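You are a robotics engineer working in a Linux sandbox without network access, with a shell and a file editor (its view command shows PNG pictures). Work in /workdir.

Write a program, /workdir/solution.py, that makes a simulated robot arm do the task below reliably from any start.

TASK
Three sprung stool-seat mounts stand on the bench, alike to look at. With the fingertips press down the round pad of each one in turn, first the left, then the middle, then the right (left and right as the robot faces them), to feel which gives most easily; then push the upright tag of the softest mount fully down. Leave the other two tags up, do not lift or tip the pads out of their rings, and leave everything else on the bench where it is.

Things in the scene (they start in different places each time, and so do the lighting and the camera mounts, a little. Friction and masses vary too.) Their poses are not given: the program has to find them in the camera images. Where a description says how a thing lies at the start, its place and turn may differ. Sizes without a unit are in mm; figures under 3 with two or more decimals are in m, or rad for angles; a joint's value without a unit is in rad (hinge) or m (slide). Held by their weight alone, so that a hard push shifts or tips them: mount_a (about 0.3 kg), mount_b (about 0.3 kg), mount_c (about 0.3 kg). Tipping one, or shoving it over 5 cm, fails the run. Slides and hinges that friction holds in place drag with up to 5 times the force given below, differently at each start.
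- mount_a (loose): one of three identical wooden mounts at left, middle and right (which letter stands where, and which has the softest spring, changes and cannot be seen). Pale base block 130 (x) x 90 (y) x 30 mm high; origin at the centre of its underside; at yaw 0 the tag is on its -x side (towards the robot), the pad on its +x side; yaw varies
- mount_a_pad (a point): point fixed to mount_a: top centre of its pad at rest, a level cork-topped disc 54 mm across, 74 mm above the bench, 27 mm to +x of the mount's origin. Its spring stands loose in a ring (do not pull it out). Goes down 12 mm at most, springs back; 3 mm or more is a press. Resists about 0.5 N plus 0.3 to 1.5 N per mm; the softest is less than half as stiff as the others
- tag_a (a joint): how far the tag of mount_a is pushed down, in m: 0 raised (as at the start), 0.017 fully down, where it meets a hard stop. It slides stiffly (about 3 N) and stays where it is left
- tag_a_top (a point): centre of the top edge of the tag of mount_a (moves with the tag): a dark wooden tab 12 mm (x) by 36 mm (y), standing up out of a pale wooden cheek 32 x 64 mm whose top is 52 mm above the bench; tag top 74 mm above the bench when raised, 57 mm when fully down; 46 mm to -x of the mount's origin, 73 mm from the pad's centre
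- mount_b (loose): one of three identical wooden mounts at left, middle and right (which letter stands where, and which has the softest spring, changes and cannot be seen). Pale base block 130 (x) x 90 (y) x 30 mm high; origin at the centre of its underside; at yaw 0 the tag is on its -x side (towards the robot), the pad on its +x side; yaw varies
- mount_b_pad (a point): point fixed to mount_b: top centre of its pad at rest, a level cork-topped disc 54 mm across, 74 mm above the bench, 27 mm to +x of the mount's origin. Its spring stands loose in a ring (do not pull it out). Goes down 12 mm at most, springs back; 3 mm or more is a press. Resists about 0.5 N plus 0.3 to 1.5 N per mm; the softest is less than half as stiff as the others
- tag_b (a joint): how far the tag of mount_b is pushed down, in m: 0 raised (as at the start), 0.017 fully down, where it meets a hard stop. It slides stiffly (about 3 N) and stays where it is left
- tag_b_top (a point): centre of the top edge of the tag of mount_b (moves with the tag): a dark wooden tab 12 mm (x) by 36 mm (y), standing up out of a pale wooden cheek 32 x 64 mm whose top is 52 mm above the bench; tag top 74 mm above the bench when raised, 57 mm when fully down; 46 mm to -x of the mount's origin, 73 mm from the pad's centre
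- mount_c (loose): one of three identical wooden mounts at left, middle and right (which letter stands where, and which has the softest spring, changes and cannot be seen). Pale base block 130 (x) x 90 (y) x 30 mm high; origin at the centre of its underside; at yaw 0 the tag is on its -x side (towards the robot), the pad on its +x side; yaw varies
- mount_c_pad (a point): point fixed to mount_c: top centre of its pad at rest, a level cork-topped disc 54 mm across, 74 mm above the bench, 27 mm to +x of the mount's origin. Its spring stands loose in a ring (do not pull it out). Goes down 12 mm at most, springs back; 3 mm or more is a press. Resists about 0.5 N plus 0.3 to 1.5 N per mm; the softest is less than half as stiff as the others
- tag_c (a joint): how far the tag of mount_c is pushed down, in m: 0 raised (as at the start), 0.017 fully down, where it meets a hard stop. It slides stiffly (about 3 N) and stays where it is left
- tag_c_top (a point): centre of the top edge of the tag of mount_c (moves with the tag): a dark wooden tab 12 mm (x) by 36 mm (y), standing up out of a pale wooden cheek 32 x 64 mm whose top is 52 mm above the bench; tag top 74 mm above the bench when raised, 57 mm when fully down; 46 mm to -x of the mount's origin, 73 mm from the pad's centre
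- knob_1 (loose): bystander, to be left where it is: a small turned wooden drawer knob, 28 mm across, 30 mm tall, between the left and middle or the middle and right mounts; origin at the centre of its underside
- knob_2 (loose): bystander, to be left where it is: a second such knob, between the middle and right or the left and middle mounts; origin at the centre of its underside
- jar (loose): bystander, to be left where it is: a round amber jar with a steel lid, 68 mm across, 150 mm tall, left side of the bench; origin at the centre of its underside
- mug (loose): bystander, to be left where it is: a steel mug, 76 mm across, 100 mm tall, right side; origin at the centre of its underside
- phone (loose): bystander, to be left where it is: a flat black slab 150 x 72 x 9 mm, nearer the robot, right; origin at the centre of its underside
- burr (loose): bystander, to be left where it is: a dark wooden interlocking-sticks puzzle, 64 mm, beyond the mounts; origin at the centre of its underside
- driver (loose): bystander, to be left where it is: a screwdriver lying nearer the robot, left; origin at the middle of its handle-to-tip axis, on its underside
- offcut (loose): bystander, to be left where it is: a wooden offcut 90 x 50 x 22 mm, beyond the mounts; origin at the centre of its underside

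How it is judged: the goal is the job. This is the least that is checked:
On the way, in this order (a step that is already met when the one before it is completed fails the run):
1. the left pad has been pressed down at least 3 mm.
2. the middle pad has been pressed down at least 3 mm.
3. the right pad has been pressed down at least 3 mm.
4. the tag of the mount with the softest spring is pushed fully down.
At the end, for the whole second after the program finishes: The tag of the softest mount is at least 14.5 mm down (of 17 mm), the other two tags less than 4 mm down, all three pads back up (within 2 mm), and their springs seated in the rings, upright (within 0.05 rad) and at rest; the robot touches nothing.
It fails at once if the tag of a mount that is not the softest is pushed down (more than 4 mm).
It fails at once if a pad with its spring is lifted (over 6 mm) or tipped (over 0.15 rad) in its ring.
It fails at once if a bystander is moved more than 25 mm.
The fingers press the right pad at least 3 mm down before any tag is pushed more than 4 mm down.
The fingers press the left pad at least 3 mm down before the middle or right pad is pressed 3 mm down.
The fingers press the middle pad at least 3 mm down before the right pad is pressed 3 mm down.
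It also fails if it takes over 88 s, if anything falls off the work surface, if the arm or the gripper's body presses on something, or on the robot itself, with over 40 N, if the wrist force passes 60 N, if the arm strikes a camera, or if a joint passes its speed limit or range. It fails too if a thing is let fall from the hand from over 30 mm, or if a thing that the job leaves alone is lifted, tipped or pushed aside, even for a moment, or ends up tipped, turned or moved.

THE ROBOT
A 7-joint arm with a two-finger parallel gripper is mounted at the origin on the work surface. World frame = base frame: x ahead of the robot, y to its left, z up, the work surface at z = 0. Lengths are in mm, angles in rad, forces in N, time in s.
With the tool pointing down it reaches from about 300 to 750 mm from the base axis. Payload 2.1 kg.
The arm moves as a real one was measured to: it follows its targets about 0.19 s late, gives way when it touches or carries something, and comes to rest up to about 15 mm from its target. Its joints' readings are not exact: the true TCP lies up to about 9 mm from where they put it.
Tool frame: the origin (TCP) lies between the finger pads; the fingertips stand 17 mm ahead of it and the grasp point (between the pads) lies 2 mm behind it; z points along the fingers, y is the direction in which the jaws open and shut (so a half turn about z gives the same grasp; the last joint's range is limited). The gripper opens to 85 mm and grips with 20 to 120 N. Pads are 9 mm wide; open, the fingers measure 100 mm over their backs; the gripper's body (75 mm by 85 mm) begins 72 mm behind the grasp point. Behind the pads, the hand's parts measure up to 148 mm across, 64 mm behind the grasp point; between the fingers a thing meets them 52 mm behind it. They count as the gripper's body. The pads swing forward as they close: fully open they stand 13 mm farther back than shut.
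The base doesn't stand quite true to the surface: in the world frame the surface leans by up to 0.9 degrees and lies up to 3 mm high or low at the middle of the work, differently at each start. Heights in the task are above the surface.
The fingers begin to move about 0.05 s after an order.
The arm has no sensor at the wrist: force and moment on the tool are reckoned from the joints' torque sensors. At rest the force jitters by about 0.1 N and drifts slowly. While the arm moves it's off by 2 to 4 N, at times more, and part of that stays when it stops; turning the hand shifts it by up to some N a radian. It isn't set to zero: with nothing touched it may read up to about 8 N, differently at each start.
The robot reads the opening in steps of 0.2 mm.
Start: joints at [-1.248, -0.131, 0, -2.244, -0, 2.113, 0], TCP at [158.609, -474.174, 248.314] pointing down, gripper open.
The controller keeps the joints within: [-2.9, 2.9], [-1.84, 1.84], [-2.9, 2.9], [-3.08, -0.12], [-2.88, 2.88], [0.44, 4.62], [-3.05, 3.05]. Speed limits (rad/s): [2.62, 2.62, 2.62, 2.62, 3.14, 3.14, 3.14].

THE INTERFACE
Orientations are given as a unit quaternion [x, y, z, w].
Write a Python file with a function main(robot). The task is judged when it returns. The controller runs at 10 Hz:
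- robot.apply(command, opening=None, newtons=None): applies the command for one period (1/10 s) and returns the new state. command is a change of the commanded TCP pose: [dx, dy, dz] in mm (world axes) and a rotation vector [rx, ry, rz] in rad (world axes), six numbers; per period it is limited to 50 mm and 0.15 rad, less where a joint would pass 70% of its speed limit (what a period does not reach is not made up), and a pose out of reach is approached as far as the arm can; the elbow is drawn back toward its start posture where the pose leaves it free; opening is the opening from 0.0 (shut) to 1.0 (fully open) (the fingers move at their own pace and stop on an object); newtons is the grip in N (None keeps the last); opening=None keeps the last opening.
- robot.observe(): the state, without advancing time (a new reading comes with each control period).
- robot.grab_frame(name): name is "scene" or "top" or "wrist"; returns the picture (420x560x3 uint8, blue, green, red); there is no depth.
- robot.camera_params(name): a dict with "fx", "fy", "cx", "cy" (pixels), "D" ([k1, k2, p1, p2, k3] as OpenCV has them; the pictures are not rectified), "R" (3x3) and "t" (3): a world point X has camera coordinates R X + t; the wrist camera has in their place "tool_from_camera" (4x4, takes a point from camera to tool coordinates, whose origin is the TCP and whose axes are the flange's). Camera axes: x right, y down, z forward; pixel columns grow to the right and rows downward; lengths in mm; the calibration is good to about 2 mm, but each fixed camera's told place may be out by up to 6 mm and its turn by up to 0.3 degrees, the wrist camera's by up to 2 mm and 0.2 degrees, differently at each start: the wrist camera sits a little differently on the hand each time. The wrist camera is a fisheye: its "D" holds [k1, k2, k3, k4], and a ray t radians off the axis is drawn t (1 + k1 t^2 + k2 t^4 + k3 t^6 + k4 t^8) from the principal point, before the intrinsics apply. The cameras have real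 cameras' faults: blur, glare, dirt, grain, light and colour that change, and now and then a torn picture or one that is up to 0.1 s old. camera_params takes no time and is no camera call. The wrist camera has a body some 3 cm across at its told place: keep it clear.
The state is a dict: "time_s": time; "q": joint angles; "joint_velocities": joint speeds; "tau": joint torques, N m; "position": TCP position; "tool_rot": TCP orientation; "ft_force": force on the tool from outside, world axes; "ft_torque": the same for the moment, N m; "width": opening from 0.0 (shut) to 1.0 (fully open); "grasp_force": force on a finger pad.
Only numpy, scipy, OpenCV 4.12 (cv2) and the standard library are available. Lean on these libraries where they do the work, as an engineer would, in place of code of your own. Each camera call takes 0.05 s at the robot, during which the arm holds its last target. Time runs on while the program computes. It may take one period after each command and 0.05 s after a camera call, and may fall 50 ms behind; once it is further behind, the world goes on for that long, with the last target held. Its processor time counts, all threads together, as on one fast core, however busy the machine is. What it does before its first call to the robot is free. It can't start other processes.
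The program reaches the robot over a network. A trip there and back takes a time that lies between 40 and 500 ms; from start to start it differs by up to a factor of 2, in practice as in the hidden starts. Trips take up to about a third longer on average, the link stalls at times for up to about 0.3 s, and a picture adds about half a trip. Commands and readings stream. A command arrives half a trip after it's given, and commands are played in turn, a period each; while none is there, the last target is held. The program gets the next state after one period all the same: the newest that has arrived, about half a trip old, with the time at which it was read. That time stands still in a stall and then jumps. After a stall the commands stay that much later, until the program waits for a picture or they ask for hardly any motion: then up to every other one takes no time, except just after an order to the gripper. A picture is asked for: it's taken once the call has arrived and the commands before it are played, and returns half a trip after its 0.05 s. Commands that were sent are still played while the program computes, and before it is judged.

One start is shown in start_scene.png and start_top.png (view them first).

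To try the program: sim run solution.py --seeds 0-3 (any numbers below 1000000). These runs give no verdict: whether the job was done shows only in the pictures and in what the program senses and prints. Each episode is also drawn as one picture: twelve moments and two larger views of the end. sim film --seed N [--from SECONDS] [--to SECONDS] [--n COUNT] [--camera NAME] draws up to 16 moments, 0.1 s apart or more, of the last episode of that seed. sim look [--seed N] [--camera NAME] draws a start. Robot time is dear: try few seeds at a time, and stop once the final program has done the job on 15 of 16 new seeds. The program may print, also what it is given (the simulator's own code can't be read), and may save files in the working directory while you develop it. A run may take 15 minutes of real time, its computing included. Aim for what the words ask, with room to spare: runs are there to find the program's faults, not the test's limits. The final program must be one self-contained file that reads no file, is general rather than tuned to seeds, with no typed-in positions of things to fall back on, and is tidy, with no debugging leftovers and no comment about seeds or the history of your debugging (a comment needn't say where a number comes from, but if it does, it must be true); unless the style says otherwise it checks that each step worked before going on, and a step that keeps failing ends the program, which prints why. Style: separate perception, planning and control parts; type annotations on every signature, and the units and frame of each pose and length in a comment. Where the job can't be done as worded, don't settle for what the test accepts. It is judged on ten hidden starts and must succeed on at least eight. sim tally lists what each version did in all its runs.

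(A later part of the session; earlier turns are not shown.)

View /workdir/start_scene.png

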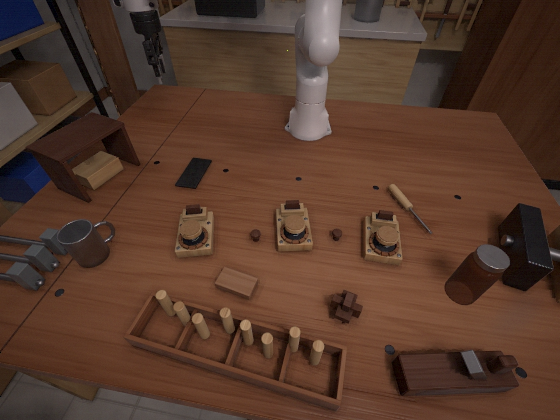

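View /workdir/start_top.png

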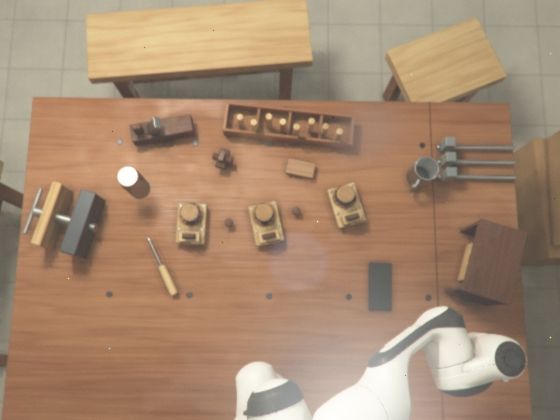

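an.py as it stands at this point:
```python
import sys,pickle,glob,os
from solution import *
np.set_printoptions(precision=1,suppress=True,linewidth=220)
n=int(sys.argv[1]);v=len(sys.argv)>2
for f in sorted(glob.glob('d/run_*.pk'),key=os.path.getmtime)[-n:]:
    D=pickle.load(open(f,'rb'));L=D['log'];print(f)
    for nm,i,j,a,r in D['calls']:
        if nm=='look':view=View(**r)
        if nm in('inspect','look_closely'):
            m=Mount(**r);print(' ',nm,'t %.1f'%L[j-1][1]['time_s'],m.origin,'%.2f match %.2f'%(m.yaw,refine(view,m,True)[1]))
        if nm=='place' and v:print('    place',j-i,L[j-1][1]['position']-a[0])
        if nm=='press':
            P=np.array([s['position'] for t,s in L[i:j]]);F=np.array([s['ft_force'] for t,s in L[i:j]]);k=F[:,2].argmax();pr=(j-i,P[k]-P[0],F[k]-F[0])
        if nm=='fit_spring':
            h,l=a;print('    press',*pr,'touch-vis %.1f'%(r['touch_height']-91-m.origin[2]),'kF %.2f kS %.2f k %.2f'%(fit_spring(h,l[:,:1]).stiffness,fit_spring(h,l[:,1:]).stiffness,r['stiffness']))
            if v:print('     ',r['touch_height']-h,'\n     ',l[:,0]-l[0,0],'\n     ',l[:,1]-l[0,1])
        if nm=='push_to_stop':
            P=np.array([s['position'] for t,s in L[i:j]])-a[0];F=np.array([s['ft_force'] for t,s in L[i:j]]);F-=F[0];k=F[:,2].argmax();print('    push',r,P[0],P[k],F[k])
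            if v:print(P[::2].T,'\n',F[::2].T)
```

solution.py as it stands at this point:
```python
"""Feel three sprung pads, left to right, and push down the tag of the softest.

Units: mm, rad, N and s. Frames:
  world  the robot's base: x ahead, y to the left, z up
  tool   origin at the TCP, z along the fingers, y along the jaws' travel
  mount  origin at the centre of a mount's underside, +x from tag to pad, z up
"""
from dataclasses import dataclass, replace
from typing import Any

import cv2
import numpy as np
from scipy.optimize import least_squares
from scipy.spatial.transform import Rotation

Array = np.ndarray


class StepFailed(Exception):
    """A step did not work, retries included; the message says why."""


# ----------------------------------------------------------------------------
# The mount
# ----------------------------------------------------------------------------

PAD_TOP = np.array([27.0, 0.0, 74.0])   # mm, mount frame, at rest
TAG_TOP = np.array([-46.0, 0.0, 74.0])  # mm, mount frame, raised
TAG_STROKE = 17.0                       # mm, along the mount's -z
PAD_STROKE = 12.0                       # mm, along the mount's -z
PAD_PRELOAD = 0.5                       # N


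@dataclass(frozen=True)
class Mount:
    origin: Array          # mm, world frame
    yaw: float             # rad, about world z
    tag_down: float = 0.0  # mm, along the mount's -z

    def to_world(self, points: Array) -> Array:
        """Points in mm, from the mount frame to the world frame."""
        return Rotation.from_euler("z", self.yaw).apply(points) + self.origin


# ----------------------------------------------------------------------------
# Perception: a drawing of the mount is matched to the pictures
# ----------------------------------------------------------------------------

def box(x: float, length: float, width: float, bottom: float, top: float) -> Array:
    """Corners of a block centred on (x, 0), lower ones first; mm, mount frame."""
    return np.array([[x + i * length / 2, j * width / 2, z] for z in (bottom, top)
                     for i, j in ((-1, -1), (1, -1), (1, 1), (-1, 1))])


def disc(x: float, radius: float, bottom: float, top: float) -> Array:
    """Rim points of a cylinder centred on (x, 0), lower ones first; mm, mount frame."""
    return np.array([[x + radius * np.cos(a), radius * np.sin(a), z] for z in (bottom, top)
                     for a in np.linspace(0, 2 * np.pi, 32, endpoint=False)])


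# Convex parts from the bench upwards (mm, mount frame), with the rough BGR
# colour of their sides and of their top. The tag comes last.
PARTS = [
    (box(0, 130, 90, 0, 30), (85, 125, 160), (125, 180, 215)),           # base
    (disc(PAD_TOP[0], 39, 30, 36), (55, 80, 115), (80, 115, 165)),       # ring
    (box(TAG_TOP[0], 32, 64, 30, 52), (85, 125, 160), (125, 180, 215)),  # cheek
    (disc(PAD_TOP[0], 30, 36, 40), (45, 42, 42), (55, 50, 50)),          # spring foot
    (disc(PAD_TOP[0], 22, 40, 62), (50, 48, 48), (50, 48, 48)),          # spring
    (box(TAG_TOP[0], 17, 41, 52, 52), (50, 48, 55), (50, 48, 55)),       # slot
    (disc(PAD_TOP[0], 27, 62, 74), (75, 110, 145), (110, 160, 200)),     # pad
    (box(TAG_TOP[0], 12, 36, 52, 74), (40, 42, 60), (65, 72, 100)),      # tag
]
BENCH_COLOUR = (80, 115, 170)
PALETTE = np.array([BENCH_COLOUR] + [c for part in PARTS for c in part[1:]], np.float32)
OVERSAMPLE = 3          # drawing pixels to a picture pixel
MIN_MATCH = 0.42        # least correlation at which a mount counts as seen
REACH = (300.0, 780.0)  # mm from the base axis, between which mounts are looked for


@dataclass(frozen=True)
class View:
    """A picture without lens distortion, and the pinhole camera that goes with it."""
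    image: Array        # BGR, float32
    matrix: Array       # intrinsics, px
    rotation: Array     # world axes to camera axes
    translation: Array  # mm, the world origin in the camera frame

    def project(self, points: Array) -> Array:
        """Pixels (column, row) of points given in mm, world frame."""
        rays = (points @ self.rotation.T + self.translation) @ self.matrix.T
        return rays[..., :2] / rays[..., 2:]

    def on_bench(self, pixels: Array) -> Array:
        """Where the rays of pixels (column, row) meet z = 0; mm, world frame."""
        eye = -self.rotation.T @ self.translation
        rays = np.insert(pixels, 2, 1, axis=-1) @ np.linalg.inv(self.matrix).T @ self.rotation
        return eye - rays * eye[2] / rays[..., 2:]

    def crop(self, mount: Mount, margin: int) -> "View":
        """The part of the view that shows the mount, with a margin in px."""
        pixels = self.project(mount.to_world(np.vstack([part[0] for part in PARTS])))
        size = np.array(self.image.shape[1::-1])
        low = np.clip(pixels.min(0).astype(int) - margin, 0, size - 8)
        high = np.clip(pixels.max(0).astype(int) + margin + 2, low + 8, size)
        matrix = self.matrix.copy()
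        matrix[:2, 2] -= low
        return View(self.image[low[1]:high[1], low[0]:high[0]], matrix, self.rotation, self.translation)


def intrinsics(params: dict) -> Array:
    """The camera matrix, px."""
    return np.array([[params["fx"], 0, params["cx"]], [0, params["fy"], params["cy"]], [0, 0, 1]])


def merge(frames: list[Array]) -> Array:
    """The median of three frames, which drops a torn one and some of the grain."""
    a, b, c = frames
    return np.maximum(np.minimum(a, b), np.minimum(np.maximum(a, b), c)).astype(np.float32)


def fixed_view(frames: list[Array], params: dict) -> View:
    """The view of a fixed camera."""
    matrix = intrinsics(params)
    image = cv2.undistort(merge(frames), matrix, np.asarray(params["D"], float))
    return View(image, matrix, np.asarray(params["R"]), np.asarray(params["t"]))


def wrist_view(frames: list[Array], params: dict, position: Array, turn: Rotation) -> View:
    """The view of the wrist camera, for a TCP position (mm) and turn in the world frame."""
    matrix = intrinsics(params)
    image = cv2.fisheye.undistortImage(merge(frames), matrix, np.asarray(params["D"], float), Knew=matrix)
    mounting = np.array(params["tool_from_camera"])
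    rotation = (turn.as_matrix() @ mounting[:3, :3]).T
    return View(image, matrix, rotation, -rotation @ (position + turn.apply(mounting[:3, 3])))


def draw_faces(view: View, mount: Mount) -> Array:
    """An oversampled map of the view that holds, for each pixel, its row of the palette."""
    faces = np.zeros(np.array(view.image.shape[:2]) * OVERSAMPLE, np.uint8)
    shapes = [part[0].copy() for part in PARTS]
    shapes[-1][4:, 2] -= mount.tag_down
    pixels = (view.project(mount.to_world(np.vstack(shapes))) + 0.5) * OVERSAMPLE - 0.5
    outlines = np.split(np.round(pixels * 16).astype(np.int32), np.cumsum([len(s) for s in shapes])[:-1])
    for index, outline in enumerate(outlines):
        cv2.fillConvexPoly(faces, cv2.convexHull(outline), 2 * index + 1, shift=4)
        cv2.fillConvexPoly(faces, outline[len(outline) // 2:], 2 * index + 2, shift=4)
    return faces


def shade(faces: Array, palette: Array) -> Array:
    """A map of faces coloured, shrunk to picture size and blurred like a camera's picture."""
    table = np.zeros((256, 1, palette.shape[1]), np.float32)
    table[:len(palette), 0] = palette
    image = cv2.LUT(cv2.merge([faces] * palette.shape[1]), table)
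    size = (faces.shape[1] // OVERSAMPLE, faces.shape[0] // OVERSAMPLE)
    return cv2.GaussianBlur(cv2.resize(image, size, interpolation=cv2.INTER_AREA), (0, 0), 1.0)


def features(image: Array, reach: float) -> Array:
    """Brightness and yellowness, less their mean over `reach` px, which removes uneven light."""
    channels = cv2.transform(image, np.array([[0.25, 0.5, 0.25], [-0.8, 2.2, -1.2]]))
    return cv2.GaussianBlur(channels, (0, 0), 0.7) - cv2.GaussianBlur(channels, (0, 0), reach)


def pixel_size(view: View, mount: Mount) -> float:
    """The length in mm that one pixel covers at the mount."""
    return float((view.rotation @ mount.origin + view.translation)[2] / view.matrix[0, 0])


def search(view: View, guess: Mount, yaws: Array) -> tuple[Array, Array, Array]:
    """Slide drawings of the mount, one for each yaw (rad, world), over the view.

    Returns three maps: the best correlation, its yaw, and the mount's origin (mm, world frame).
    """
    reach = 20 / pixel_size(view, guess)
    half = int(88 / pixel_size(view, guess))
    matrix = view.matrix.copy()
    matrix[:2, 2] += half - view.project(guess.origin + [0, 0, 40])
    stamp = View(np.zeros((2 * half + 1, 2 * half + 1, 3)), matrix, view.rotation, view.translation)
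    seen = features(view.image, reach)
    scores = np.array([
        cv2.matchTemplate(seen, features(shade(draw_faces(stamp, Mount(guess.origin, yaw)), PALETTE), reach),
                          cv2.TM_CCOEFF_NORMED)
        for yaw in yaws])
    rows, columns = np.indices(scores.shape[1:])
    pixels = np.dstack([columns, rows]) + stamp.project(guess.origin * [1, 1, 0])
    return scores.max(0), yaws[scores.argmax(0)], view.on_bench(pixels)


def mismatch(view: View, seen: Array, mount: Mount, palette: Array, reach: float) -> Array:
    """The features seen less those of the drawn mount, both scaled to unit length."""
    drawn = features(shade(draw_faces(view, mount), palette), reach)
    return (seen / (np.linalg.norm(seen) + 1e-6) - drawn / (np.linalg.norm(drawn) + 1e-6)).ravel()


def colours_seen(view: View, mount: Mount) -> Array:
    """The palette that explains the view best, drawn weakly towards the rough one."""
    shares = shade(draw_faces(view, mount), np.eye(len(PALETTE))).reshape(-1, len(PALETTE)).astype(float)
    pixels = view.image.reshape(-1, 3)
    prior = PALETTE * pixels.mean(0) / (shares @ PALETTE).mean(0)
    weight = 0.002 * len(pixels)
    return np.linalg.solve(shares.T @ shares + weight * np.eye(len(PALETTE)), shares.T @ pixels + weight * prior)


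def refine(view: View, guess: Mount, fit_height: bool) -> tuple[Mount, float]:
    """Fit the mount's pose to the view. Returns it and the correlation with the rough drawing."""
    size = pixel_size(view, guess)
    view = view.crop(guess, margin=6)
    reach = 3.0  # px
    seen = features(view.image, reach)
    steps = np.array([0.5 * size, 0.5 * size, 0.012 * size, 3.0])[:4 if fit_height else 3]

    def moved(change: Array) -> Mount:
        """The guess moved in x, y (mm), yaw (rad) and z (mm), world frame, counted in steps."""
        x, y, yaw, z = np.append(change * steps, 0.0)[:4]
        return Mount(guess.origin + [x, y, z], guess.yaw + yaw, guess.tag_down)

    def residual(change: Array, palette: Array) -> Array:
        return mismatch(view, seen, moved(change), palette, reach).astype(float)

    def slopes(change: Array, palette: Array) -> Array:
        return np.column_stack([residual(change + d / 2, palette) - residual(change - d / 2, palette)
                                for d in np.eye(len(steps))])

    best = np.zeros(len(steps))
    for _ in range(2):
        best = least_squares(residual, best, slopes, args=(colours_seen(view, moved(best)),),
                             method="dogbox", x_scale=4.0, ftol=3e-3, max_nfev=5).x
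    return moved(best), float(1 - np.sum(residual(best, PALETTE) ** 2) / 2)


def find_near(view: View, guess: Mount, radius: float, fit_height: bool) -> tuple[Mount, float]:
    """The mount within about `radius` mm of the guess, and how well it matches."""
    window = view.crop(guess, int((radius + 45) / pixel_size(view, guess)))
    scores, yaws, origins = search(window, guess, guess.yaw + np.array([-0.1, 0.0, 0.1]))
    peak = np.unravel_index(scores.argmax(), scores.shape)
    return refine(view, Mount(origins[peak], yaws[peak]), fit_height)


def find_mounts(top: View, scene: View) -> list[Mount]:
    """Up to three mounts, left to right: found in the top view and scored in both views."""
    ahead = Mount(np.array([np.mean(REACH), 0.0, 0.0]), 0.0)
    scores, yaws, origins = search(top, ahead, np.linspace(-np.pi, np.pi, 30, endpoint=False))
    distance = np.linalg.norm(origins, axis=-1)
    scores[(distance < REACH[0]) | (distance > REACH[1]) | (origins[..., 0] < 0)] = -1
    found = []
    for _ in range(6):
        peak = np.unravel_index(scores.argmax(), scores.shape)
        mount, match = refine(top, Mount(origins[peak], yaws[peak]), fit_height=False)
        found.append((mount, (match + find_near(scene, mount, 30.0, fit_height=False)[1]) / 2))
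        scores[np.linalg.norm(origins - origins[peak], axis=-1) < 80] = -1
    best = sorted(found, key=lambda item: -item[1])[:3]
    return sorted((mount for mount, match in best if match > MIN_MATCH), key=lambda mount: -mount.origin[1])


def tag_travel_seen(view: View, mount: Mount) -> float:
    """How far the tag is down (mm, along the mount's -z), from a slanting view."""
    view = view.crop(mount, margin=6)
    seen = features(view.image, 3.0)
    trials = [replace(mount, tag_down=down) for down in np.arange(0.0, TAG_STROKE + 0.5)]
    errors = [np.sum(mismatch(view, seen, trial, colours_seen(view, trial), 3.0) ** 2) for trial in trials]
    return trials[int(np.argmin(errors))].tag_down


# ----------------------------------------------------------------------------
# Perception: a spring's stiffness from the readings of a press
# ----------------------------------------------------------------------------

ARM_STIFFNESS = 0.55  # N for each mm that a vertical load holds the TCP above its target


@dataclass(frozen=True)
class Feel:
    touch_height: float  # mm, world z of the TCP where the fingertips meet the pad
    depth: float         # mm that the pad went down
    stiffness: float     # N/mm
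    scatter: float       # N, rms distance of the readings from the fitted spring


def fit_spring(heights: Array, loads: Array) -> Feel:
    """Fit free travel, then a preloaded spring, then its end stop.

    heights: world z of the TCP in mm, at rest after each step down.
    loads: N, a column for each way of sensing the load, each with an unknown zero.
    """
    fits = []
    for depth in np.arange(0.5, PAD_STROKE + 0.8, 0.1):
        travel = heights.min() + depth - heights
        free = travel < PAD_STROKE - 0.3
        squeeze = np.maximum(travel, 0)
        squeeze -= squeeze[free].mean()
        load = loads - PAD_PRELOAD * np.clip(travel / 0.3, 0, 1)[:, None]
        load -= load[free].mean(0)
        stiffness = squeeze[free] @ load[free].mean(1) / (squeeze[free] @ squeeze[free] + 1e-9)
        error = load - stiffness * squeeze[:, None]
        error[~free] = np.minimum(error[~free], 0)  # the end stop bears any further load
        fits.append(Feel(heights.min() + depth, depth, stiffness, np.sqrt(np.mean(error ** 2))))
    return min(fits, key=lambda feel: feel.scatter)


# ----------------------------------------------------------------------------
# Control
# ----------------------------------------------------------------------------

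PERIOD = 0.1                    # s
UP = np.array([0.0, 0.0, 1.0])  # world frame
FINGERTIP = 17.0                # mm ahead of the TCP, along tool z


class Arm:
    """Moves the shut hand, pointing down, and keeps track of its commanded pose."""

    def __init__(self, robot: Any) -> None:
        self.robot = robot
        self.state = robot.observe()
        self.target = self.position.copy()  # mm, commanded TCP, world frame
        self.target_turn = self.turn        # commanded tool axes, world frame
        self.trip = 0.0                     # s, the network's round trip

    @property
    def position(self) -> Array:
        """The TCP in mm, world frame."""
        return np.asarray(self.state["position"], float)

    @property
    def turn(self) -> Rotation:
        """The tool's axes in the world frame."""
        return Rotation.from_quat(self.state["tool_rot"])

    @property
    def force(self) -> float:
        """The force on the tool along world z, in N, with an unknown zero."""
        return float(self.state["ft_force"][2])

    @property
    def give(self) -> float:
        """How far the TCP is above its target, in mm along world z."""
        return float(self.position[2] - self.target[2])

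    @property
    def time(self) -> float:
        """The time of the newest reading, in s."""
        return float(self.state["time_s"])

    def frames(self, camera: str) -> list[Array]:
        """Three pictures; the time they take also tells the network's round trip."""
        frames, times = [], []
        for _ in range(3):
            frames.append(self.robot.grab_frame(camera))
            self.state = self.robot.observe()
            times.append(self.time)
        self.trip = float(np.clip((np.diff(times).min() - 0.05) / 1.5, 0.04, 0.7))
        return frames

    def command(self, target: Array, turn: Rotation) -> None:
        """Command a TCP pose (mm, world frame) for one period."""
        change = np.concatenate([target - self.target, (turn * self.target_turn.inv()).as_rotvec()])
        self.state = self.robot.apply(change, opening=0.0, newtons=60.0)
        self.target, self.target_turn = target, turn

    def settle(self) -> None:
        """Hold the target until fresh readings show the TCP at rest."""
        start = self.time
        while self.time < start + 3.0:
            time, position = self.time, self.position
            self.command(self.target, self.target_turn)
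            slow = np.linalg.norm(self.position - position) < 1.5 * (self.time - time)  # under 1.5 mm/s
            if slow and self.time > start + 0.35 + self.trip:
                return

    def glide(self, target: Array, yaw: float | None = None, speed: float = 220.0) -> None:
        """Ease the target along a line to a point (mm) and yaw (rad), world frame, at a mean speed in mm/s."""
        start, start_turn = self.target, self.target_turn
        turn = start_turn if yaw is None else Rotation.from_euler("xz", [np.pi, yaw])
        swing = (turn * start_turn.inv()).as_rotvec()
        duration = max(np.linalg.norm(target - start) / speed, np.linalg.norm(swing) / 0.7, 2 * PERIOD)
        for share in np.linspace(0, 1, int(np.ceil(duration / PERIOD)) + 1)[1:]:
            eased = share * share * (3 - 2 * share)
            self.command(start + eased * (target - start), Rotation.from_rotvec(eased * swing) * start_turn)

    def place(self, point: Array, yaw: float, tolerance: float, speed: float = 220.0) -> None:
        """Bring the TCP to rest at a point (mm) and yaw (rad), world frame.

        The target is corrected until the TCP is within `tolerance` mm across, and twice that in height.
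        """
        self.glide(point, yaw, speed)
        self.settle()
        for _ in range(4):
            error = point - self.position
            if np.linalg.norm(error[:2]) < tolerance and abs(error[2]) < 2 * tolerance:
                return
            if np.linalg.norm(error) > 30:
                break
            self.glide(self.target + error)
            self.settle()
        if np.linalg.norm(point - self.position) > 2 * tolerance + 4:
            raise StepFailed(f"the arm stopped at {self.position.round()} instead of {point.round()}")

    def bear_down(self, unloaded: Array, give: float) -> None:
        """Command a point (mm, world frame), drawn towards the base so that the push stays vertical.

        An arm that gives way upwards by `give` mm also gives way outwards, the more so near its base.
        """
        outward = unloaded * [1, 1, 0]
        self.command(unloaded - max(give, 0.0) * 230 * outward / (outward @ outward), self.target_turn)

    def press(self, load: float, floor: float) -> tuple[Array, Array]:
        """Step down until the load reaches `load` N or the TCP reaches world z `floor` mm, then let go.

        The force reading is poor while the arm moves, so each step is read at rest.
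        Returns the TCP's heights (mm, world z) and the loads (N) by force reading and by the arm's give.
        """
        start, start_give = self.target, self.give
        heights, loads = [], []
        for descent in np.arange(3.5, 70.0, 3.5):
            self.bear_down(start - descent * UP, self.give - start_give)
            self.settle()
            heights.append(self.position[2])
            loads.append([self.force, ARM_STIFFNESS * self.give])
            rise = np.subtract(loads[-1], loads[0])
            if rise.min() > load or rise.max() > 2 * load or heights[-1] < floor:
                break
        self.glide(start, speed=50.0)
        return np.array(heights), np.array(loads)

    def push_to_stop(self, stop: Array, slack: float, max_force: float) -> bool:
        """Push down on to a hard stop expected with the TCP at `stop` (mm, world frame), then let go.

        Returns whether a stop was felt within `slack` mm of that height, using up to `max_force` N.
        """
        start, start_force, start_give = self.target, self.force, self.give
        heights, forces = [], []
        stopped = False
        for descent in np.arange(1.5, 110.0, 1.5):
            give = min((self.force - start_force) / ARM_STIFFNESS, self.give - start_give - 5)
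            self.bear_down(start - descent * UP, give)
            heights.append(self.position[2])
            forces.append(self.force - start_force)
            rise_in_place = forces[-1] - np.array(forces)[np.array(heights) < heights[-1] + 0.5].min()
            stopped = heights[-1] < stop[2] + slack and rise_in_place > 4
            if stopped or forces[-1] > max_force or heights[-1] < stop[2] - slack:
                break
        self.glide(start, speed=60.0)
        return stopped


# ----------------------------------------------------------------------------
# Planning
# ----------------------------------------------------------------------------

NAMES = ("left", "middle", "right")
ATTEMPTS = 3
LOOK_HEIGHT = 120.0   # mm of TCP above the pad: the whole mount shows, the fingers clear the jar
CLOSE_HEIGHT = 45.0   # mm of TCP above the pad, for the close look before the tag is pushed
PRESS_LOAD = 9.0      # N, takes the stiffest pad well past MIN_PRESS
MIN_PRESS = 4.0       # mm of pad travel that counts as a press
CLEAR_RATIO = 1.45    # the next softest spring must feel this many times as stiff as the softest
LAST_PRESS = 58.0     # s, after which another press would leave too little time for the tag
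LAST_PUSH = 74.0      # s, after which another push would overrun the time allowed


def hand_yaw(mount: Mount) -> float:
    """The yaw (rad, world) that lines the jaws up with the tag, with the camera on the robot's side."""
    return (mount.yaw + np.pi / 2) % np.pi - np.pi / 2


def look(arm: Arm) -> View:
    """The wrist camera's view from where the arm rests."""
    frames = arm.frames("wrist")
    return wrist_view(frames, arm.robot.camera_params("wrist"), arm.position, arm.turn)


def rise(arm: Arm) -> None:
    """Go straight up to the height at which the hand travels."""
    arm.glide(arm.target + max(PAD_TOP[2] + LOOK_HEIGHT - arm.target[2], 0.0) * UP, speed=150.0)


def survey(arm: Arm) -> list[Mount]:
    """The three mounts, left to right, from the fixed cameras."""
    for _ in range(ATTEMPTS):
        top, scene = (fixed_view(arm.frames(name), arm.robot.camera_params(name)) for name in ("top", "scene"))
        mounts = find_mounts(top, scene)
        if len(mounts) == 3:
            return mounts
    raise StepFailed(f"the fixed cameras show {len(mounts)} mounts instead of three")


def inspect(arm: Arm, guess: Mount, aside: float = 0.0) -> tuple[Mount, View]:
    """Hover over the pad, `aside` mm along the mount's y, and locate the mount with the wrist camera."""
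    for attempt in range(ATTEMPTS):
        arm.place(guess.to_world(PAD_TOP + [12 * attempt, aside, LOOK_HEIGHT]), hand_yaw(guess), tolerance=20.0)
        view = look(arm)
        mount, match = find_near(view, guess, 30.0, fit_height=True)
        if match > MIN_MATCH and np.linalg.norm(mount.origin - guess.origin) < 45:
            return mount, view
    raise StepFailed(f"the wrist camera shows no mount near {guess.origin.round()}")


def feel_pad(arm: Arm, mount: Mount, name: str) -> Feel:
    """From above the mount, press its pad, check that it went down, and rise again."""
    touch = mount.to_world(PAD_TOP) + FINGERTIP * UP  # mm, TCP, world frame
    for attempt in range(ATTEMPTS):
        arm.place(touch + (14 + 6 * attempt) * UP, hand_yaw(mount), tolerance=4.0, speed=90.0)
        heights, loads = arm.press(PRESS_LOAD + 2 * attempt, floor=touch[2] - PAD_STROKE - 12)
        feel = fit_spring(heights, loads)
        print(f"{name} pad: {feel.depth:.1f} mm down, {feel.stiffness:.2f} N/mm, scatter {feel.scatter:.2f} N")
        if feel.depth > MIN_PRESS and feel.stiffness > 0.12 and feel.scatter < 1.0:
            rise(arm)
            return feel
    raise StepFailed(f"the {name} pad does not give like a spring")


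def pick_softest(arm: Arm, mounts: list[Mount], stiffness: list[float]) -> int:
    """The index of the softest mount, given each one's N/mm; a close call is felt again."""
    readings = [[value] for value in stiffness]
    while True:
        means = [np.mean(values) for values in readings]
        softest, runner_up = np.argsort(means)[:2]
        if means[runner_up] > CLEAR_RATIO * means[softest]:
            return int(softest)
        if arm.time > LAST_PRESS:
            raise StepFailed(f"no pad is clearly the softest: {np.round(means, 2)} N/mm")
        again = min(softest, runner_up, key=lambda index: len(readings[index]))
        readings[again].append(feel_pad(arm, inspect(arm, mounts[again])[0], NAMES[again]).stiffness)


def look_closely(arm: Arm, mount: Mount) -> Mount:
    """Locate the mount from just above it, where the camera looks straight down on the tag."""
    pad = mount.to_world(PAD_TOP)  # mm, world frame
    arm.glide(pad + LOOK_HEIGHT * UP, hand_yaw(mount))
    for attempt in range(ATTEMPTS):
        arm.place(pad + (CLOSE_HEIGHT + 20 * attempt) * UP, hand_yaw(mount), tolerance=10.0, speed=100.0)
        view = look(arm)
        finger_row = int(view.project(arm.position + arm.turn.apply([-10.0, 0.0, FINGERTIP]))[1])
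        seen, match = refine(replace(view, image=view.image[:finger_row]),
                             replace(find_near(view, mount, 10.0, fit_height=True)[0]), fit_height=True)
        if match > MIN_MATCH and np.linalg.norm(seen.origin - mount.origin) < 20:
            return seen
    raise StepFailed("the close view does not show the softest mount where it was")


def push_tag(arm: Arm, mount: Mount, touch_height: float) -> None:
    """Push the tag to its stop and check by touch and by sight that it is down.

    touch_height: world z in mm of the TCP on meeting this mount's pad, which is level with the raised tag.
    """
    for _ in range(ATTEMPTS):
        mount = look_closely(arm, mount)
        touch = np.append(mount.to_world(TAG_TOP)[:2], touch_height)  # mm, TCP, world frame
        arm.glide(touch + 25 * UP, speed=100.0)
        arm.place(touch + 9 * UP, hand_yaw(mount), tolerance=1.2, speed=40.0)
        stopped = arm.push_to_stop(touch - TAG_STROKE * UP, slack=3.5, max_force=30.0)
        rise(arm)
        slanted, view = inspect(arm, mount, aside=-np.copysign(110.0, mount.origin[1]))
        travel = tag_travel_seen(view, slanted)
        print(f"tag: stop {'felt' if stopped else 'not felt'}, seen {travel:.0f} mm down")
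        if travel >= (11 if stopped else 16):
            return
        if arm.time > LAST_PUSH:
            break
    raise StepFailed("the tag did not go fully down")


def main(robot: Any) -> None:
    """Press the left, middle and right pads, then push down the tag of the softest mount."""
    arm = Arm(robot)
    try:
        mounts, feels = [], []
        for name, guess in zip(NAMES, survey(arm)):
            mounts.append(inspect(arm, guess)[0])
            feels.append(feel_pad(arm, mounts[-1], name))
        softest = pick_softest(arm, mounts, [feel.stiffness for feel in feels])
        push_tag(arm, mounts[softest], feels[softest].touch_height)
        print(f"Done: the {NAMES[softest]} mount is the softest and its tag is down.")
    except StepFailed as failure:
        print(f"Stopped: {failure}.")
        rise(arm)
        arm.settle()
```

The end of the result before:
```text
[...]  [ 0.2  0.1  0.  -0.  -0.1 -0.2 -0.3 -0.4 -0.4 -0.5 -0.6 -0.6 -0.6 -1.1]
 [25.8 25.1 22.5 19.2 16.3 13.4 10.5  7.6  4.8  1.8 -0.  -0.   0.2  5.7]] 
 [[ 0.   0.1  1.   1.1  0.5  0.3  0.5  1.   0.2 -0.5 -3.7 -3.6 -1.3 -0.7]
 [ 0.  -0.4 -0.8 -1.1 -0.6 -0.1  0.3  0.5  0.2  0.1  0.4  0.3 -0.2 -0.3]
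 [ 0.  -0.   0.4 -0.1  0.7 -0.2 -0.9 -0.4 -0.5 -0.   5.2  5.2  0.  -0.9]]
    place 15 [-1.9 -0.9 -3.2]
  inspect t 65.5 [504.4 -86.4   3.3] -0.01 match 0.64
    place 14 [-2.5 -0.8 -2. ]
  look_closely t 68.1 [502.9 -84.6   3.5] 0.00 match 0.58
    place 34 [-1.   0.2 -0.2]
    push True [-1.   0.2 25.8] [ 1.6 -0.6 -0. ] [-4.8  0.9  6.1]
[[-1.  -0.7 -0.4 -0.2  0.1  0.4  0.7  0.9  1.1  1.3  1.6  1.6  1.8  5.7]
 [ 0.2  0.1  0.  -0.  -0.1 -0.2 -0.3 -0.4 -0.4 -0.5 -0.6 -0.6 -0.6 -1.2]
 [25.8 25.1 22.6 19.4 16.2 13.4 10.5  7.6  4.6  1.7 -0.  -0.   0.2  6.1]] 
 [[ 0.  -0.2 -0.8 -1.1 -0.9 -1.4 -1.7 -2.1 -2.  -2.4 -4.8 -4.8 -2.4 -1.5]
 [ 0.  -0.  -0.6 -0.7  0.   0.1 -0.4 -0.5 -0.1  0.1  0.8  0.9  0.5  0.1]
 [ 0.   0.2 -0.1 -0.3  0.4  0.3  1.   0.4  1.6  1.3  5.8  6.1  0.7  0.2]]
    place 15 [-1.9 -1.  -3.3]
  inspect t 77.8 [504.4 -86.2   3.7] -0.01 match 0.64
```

```bash
cd /workdir; cat > t3.py <<'E'
import sys,pickle,glob,os
from solution import *
np.set_printoptions(precision=3,suppress=True,linewidth=220)
out=[]
for f in sorted(glob.glob('d/run_*.pk'),key=os.path.getmtime)[-3:]:
    D=pickle.load(open(f,'rb'))
    v=View(**[c[4] for c in D['calls'] if c[0]=='look'][-1]);m=replace(Mount(**[c[4] for c in D['calls'] if c[0]=='inspect'][-1]),tag_down=17)
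    w=v.crop(m,6);r=shade(draw_faces(w,m),colours_seen(w,m))
    seen = features(w.image, 3.0)
    T=[replace(m,tag_down=d) for d in range(18)]
    print(np.array([np.sum(mismatch(w, seen, t, colours_seen(w, t), 3.0) ** 2) for t in T]))
    out.append(np.vstack([cv2.resize(a,(520,600),interpolation=cv2.INTER_CUBIC) for a in (w.image,r)]))
cv2.imwrite('d/m.png',np.hstack(out).clip(0,255).astype('u1'))
E
python3 t3.py
```

View /workdir/d/m.png

View /workdir/pics/film_17_1.png

```text
[0.461 0.455 0.447 0.438 0.426 0.415 0.405 0.395 0.387 0.381 0.378 0.377 0.378 0.383 0.389 0.399 0.41  0.418]
[0.594 0.587 0.578 0.568 0.556 0.546 0.537 0.529 0.523 0.52  0.519 0.522 0.525 0.531 0.538 0.546 0.556 0.562]
[0.571 0.563 0.554 0.544 0.534 0.524 0.518 0.512 0.509 0.508 0.509 0.512 0.518 0.526 0.536 0.546 0.557 0.565]
```

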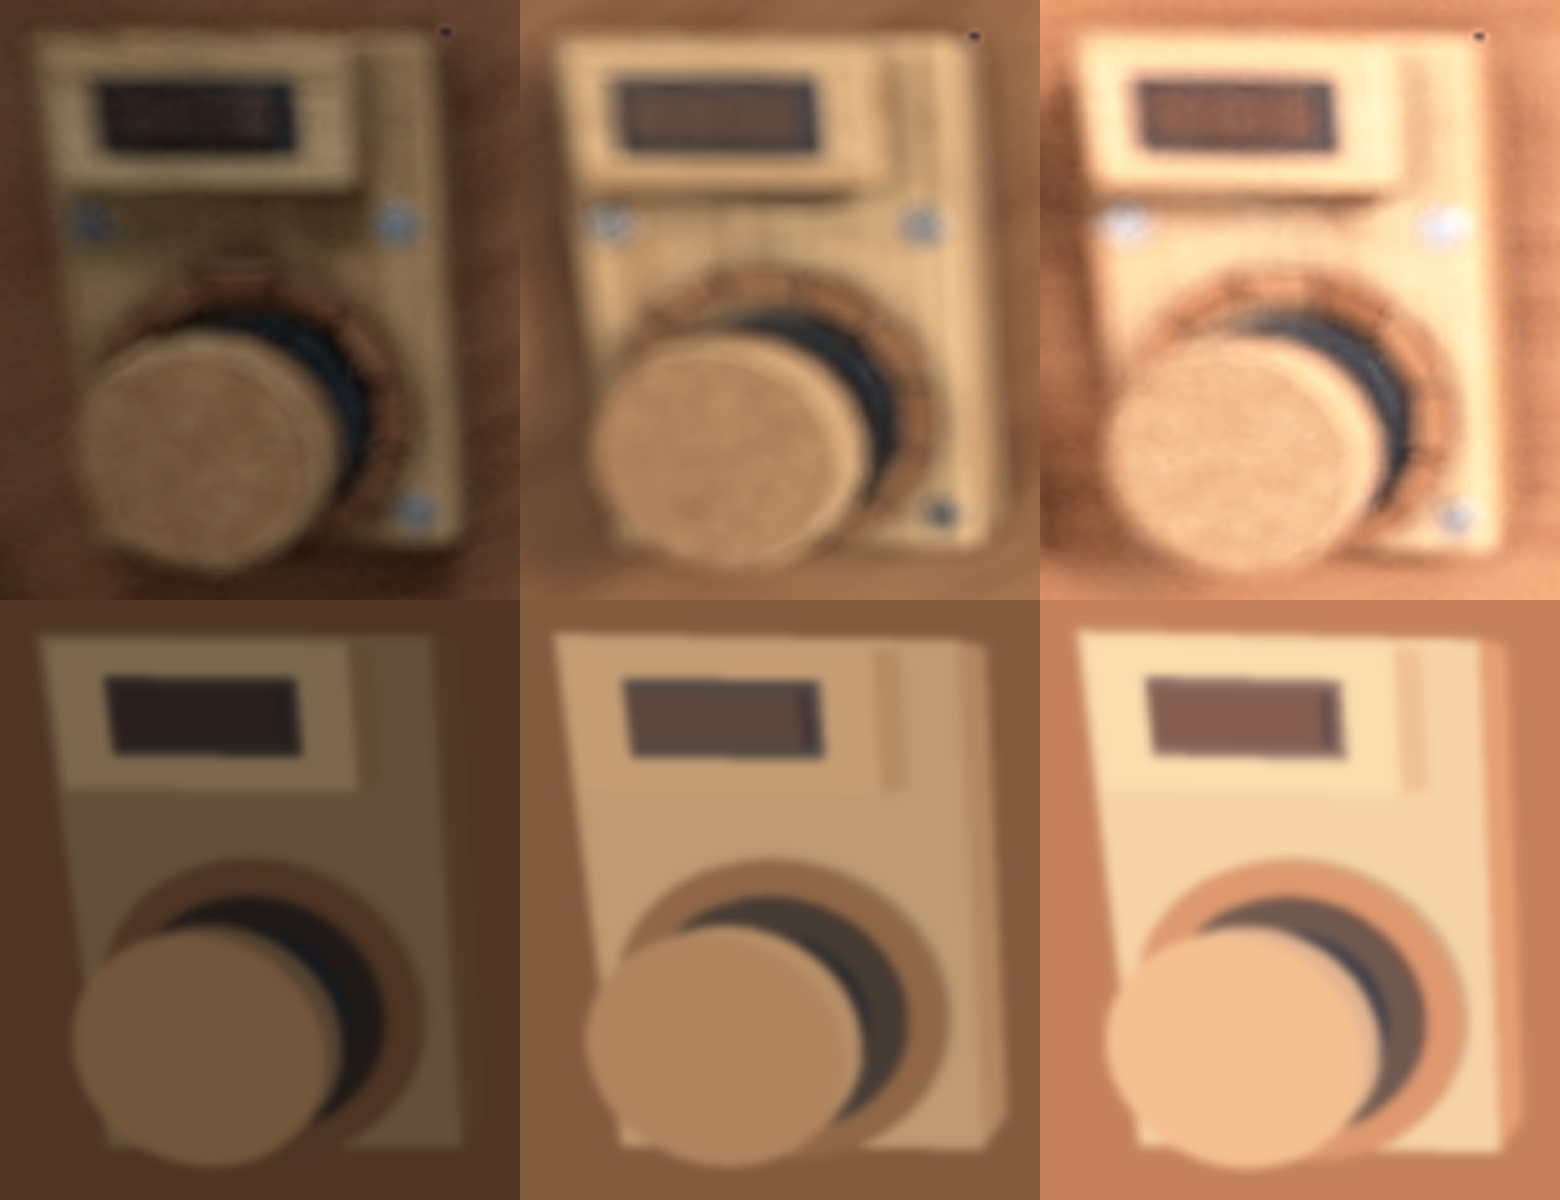

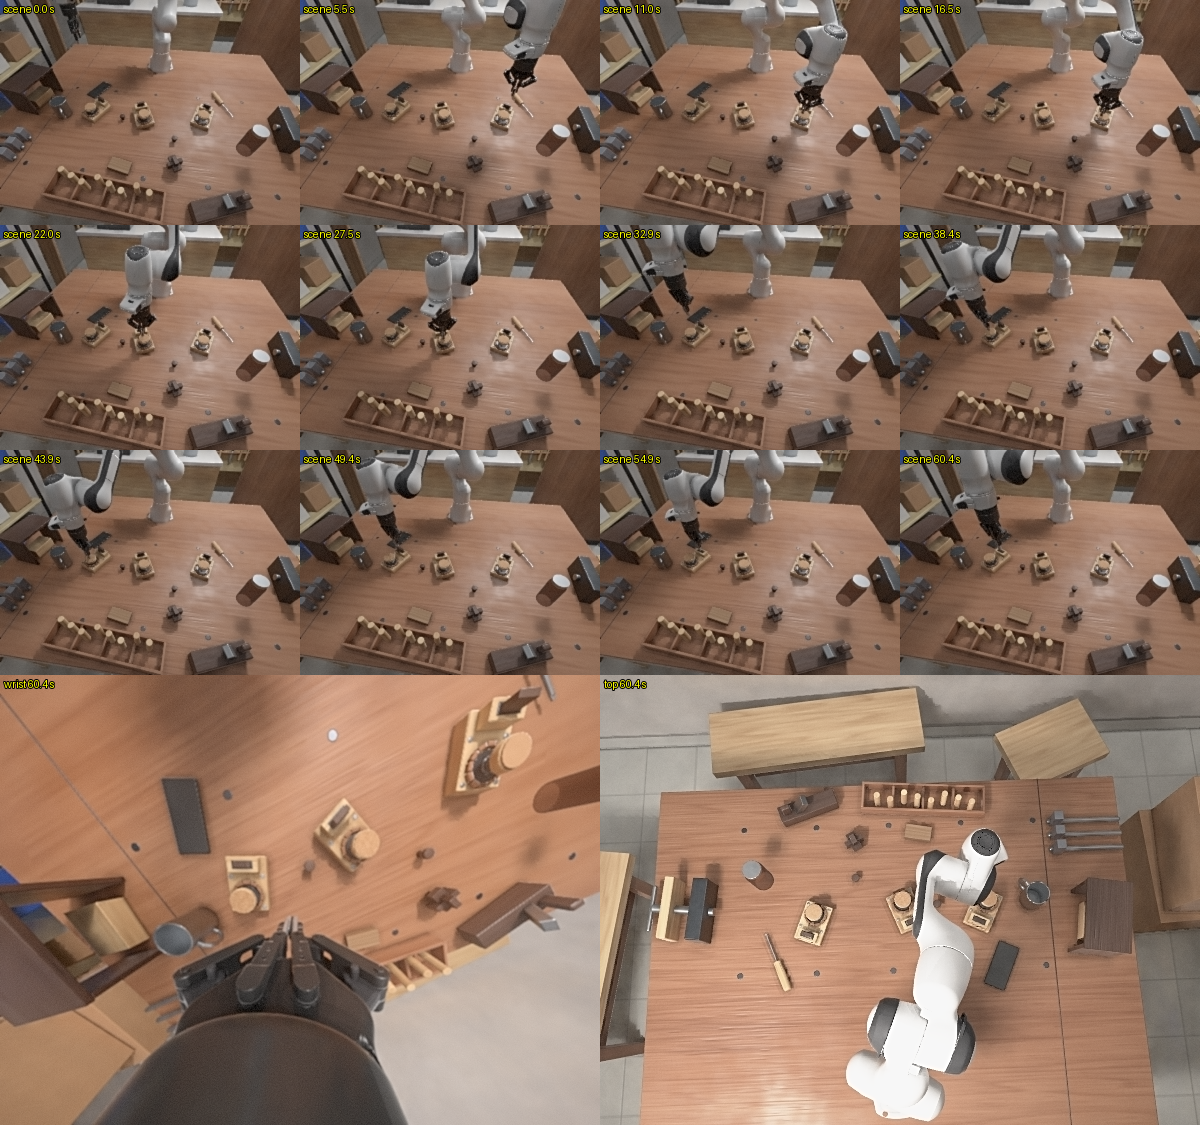

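```bash
cd /workdir; cat > t4.py <<'E'
import sys,pickle,glob,os
import solution as S
from solution import *
np.set_printoptions(precision=3,suppress=True,linewidth=220)
V=[]
for f in glob.glob('d/run_*.pk'):
    D=pickle.load(open(f,'rb'));down=0;n=0
    t=np.diff([s['time_s'] for _,s in D['log']]);print(np.unique(t.round(1),return_counts=True))
    for nm,i,j,a,r in D['calls']:
        if nm=='look':v=View(**r)
        if nm=='push_to_stop':down=17
        if nm=='inspect' and n<4:V.append((v,refine(v,replace(Mount(**r),tag_down=down),True)[0]));n+=1
def setp(p):
    for i,sh in {1:disc(27,p[0],30,p[1]),3:disc(27,p[2],p[3]-1,p[3]),4:disc(27,p[4],p[3],p[5]),5:box(-46,p[6],p[7],52,52),6:disc(27,27,p[5],74)}.items():S.PARTS[i]=(sh,)+S.PARTS[i][1:]
def cost(p):
    setp(p);c=0
    for v,m in V:
        w=v.crop(m,6);c+=np.sum(mismatch(w,features(w.image,3),m,colours_seen(w,m),3)**2)
    return c/len(V)
p=np.array([39,36,30,40,22,62,17,41.])
for it in range(5):
    b=cost(p)
    for k in range(8):
        for d in (1,-1):
            while True:
                q=p.copy();q[k]+=d;c=cost(q)
                if c<b-3e-4 and q[3]>31:b,p=c,q
                else:break
    setp(p);V=[(v,refine(v,m,True)[0]) for v,m in V];print(p,b)
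E
OMP_NUM_THREADS=1 python3 t4.py
```

```text
(array([0. , 0.1, 0.2, 0.3, 0.5, 0.6, 0.7, 0.8]), array([  6, 706,   3,   1,   1,   3,   4,   1]))
(array([0.1, 0.5, 0.6, 0.7]), array([545,   2,   1,   1]))
(array([0. , 0.1, 0.2, 0.6, 0.7]), array([  3, 675,   3,   1,   6]))
[38. 38. 30. 41. 22. 61. 18. 44.] 0.43473005
[38. 38. 30. 41. 22. 61. 18. 44.] 0.43128827
[38. 38. 30. 41. 22. 61. 18. 44.] 0.43146932
[38. 38. 30. 41. 22. 61. 18. 44.] 0.4314538
[38. 38. 30. 41. 22. 61. 18. 44.] 0.4314493
```

```bash
cd /workdir; python3 - <<'E'
s=open('solution.py').read()
def R(a,b):
    global s
    assert s.count(a)==1,a
    s=s.replace(a,b)
def B(a,z,b):
    global s
    i=s.index(a);j=s.index(z,i);s=s[:i]+b+s[j:]
R("39, 30, 36)","38, 30, 38)");R("30, 36, 40)","30, 38, 41)");R("22, 40, 62)","22, 41, 61)");R("17, 41, 52","18, 44, 52");R("27, 62, 74","27, 61, 74")
R("draw_faces(stamp, Mount(guess.origin, yaw))","draw_faces(stamp, replace(guess, yaw=yaw))")
R("return refine(view, Mount(origins[peak], yaws[peak]), fit_height)","return refine(view, replace(guess, origin=origins[peak], yaw=yaws[peak]), fit_height)")
R("replace(find_near(view, mount, 10.0, fit_height=True)[0])","find_near(view, mount, 10.0, fit_height=True)[0]")
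B("def tag_travel_seen","\n\n# ---",'''def tag_travel_seen(view: View, mount: Mount) -> float:
    """Roughly how far the tag is down (mm, along the mount's -z), from a slanting view."""
    window = view.crop(mount, margin=6)
    seen = features(window.image, EDGE_REACH)
    trials = [refine(view, replace(mount, tag_down=down), fit_height=True)[0]
              for down in np.linspace(0.0, TAG_STROKE, 5)]
    errors = [np.sum(mismatch(window, seen, trial, colours_seen(window, trial)) ** 2) for trial in trials]
    return trials[int(np.argmin(errors))].tag_down
''')
R("palette: Array, reach: float) -> Array:\n    \"\"\"The features seen","palette: Array) -> Array:\n    \"\"\"The features seen")
R("palette), reach)\n    return (seen","palette), EDGE_REACH)\n    return (seen")
R("    reach = 3.0  # px\n    seen = features(view.image, reach)","    seen = features(view.image, EDGE_REACH)")
R("moved(change), palette, reach)","moved(change), palette)")
R("MIN_MATCH = 0.42 ","EDGE_REACH = 3.0        # px, the scale of the detail that fixes a pose\nMIN_MATCH = 0.42 ")
B("    def settle","    def glide",'''    def settle(self) -> None:
        """Hold the target until fresh readings show the TCP at rest."""
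        earliest = self.time + 0.35 + self.trip
        for _ in range(30):
            time, position = self.time, self.position
            self.command(self.target, self.target_turn)
            gap = self.time - time
            if gap > 1.5 * PERIOD:  # the link stalled, so the commands are late too
                earliest += gap
            if self.time > earliest and np.linalg.norm(self.position - position) < REST_SPEED * gap:
                return

''')
R("FINGERTIP = 17.0 ","REST_SPEED = 1.5                # mm/s of the TCP, below which the arm is at rest\nLEAN_RADIUS = 230.0             # mm; over the distance from the base axis, outward give per upward give\nFINGERTIP = 17.0 ")
R("max(give, 0.0) * 230 *","max(give, 0.0) * LEAN_RADIUS *")
R('''        start, start_give = self.target, self.give
        heights, loads = [], []
        for descent in np.arange(3.5, 70.0, 3.5):
            self.bear_down(start - descent * UP, self.give - start_give)
            self.settle()
''','''        start, start_height, start_give = self.target, self.position[2], self.give
        heights, loads = [], []
        for descent in np.arange(3.5, 70.0, 3.5):
            self.bear_down(start - descent * UP, self.give - start_give)
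            self.settle()
            if self.position[2] > start_height - 1.5 and descent < 12:  # still taking up the joints' friction
                start_give = self.give
                continue
''')
R('''            if rise.min() > load or rise.max() > 2 * load or heights[-1] < floor:
''','''            at_end_stop = rise.min() > 4 and heights[-2] - heights[-1] < 0.3 and heights[0] - heights[-1] > PAD_STROKE
            if at_end_stop or rise.min() > load or rise.max() > 2 * load or heights[-1] < floor:
''')
B("    def push_to_stop","\n\n# ---",'''    def push_to_stop(self, stop: Array, max_force: float) -> tuple[bool, float]:
        """Push down with up to `max_force` N on to a hard stop, then let go.

        stop: where the TCP is expected to meet it; mm, world frame.
        Returns whether the stop was felt there, and the TCP's lowest world z in mm.
        """
        start, start_force, start_give = self.target, self.force, self.give
        heights, forces = [], []
        stopped = False
        for descent in np.arange(1.5, 110.0, 1.5):
            give = min((self.force - start_force) / ARM_STIFFNESS, self.give - start_give)
            self.bear_down(start - descent * UP, give)
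            heights.append(self.position[2])
            forces.append(self.force - start_force)
            rise_in_place = forces[-1] - np.array(forces)[np.array(heights) < heights[-1] + 0.5].min()
            stopped = abs(heights[-1] - stop[2]) < 2.5 and rise_in_place > 5
            if stopped or forces[-1] > max_force or heights[-1] < stop[2] - 4:
                break
        self.settle()
        lowest = self.position[2]
        self.glide(start, speed=60.0)
        return stopped, lowest
''')
R("stopped = arm.push_to_stop(touch - TAG_STROKE * UP, slack=3.5, max_force=30.0)","stopped, lowest = arm.push_to_stop(touch - TAG_STROKE * UP, max_force=28.0)")
B("        slanted, view = inspect","            return\n",'''        pushed, view = inspect(arm, replace(mount, tag_down=TAG_STROKE), -np.copysign(140.0, mount.origin[1]))
        seen = tag_travel_seen(view, pushed)
        print(f"tag: pushed {touch_height - lowest:.1f} mm, stop {'felt' if stopped else 'not felt'}, "
              f"seen about {seen:.0f} mm down")
        if stopped and seen > 0.6 * TAG_STROKE:
''')
R("LAST_PUSH = 74.0","LAST_PUSH = 71.0");R("LAST_PRESS = 58.0","LAST_PRESS = 50.0")
open('solution.py','w').write(s)
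E
cat > t5.py <<'E'
import sys,pickle,glob,os
from solution import *
for f in sorted(glob.glob('d/run_*.pk'),key=os.path.getmtime)[-int(sys.argv[1]):]:
    D=pickle.load(open(f,'rb'))
    V=[View(**c[4]) for c in D['calls'] if c[0]=='look'];M=[Mount(**c[4]) for c in D['calls'] if c[0]=='inspect']
    o=[]
    for nm,v in (('before',V[1]),('after',V[-1])):
      for k,m in enumerate(M[:3]):
        p=v.project(m.origin+[0,0,50])
        if not(60<p[0]<500 and 55<p[1]<230) or (nm=='before' and k==1):continue
        q,c=find_near(v,replace(m,tag_down=17.),30,True)
        o.append('%s%d%s %.0f'%(nm,k,'*' if np.linalg.norm(m.origin-M[-1].origin)<30 else '',tag_travel_seen(v,q)))
    print(f,o)
E
OMP_NUM_THREADS=1 python3 t5.py 3
```

```text
d/run_5966.pk ['after1 4', 'after2* 17']
d/run_421929.pk ['after1 0', 'after2* 13']
d/run_316242.pk ['before2 0', 'after0 0', 'after1* 8', 'after2 0']
```

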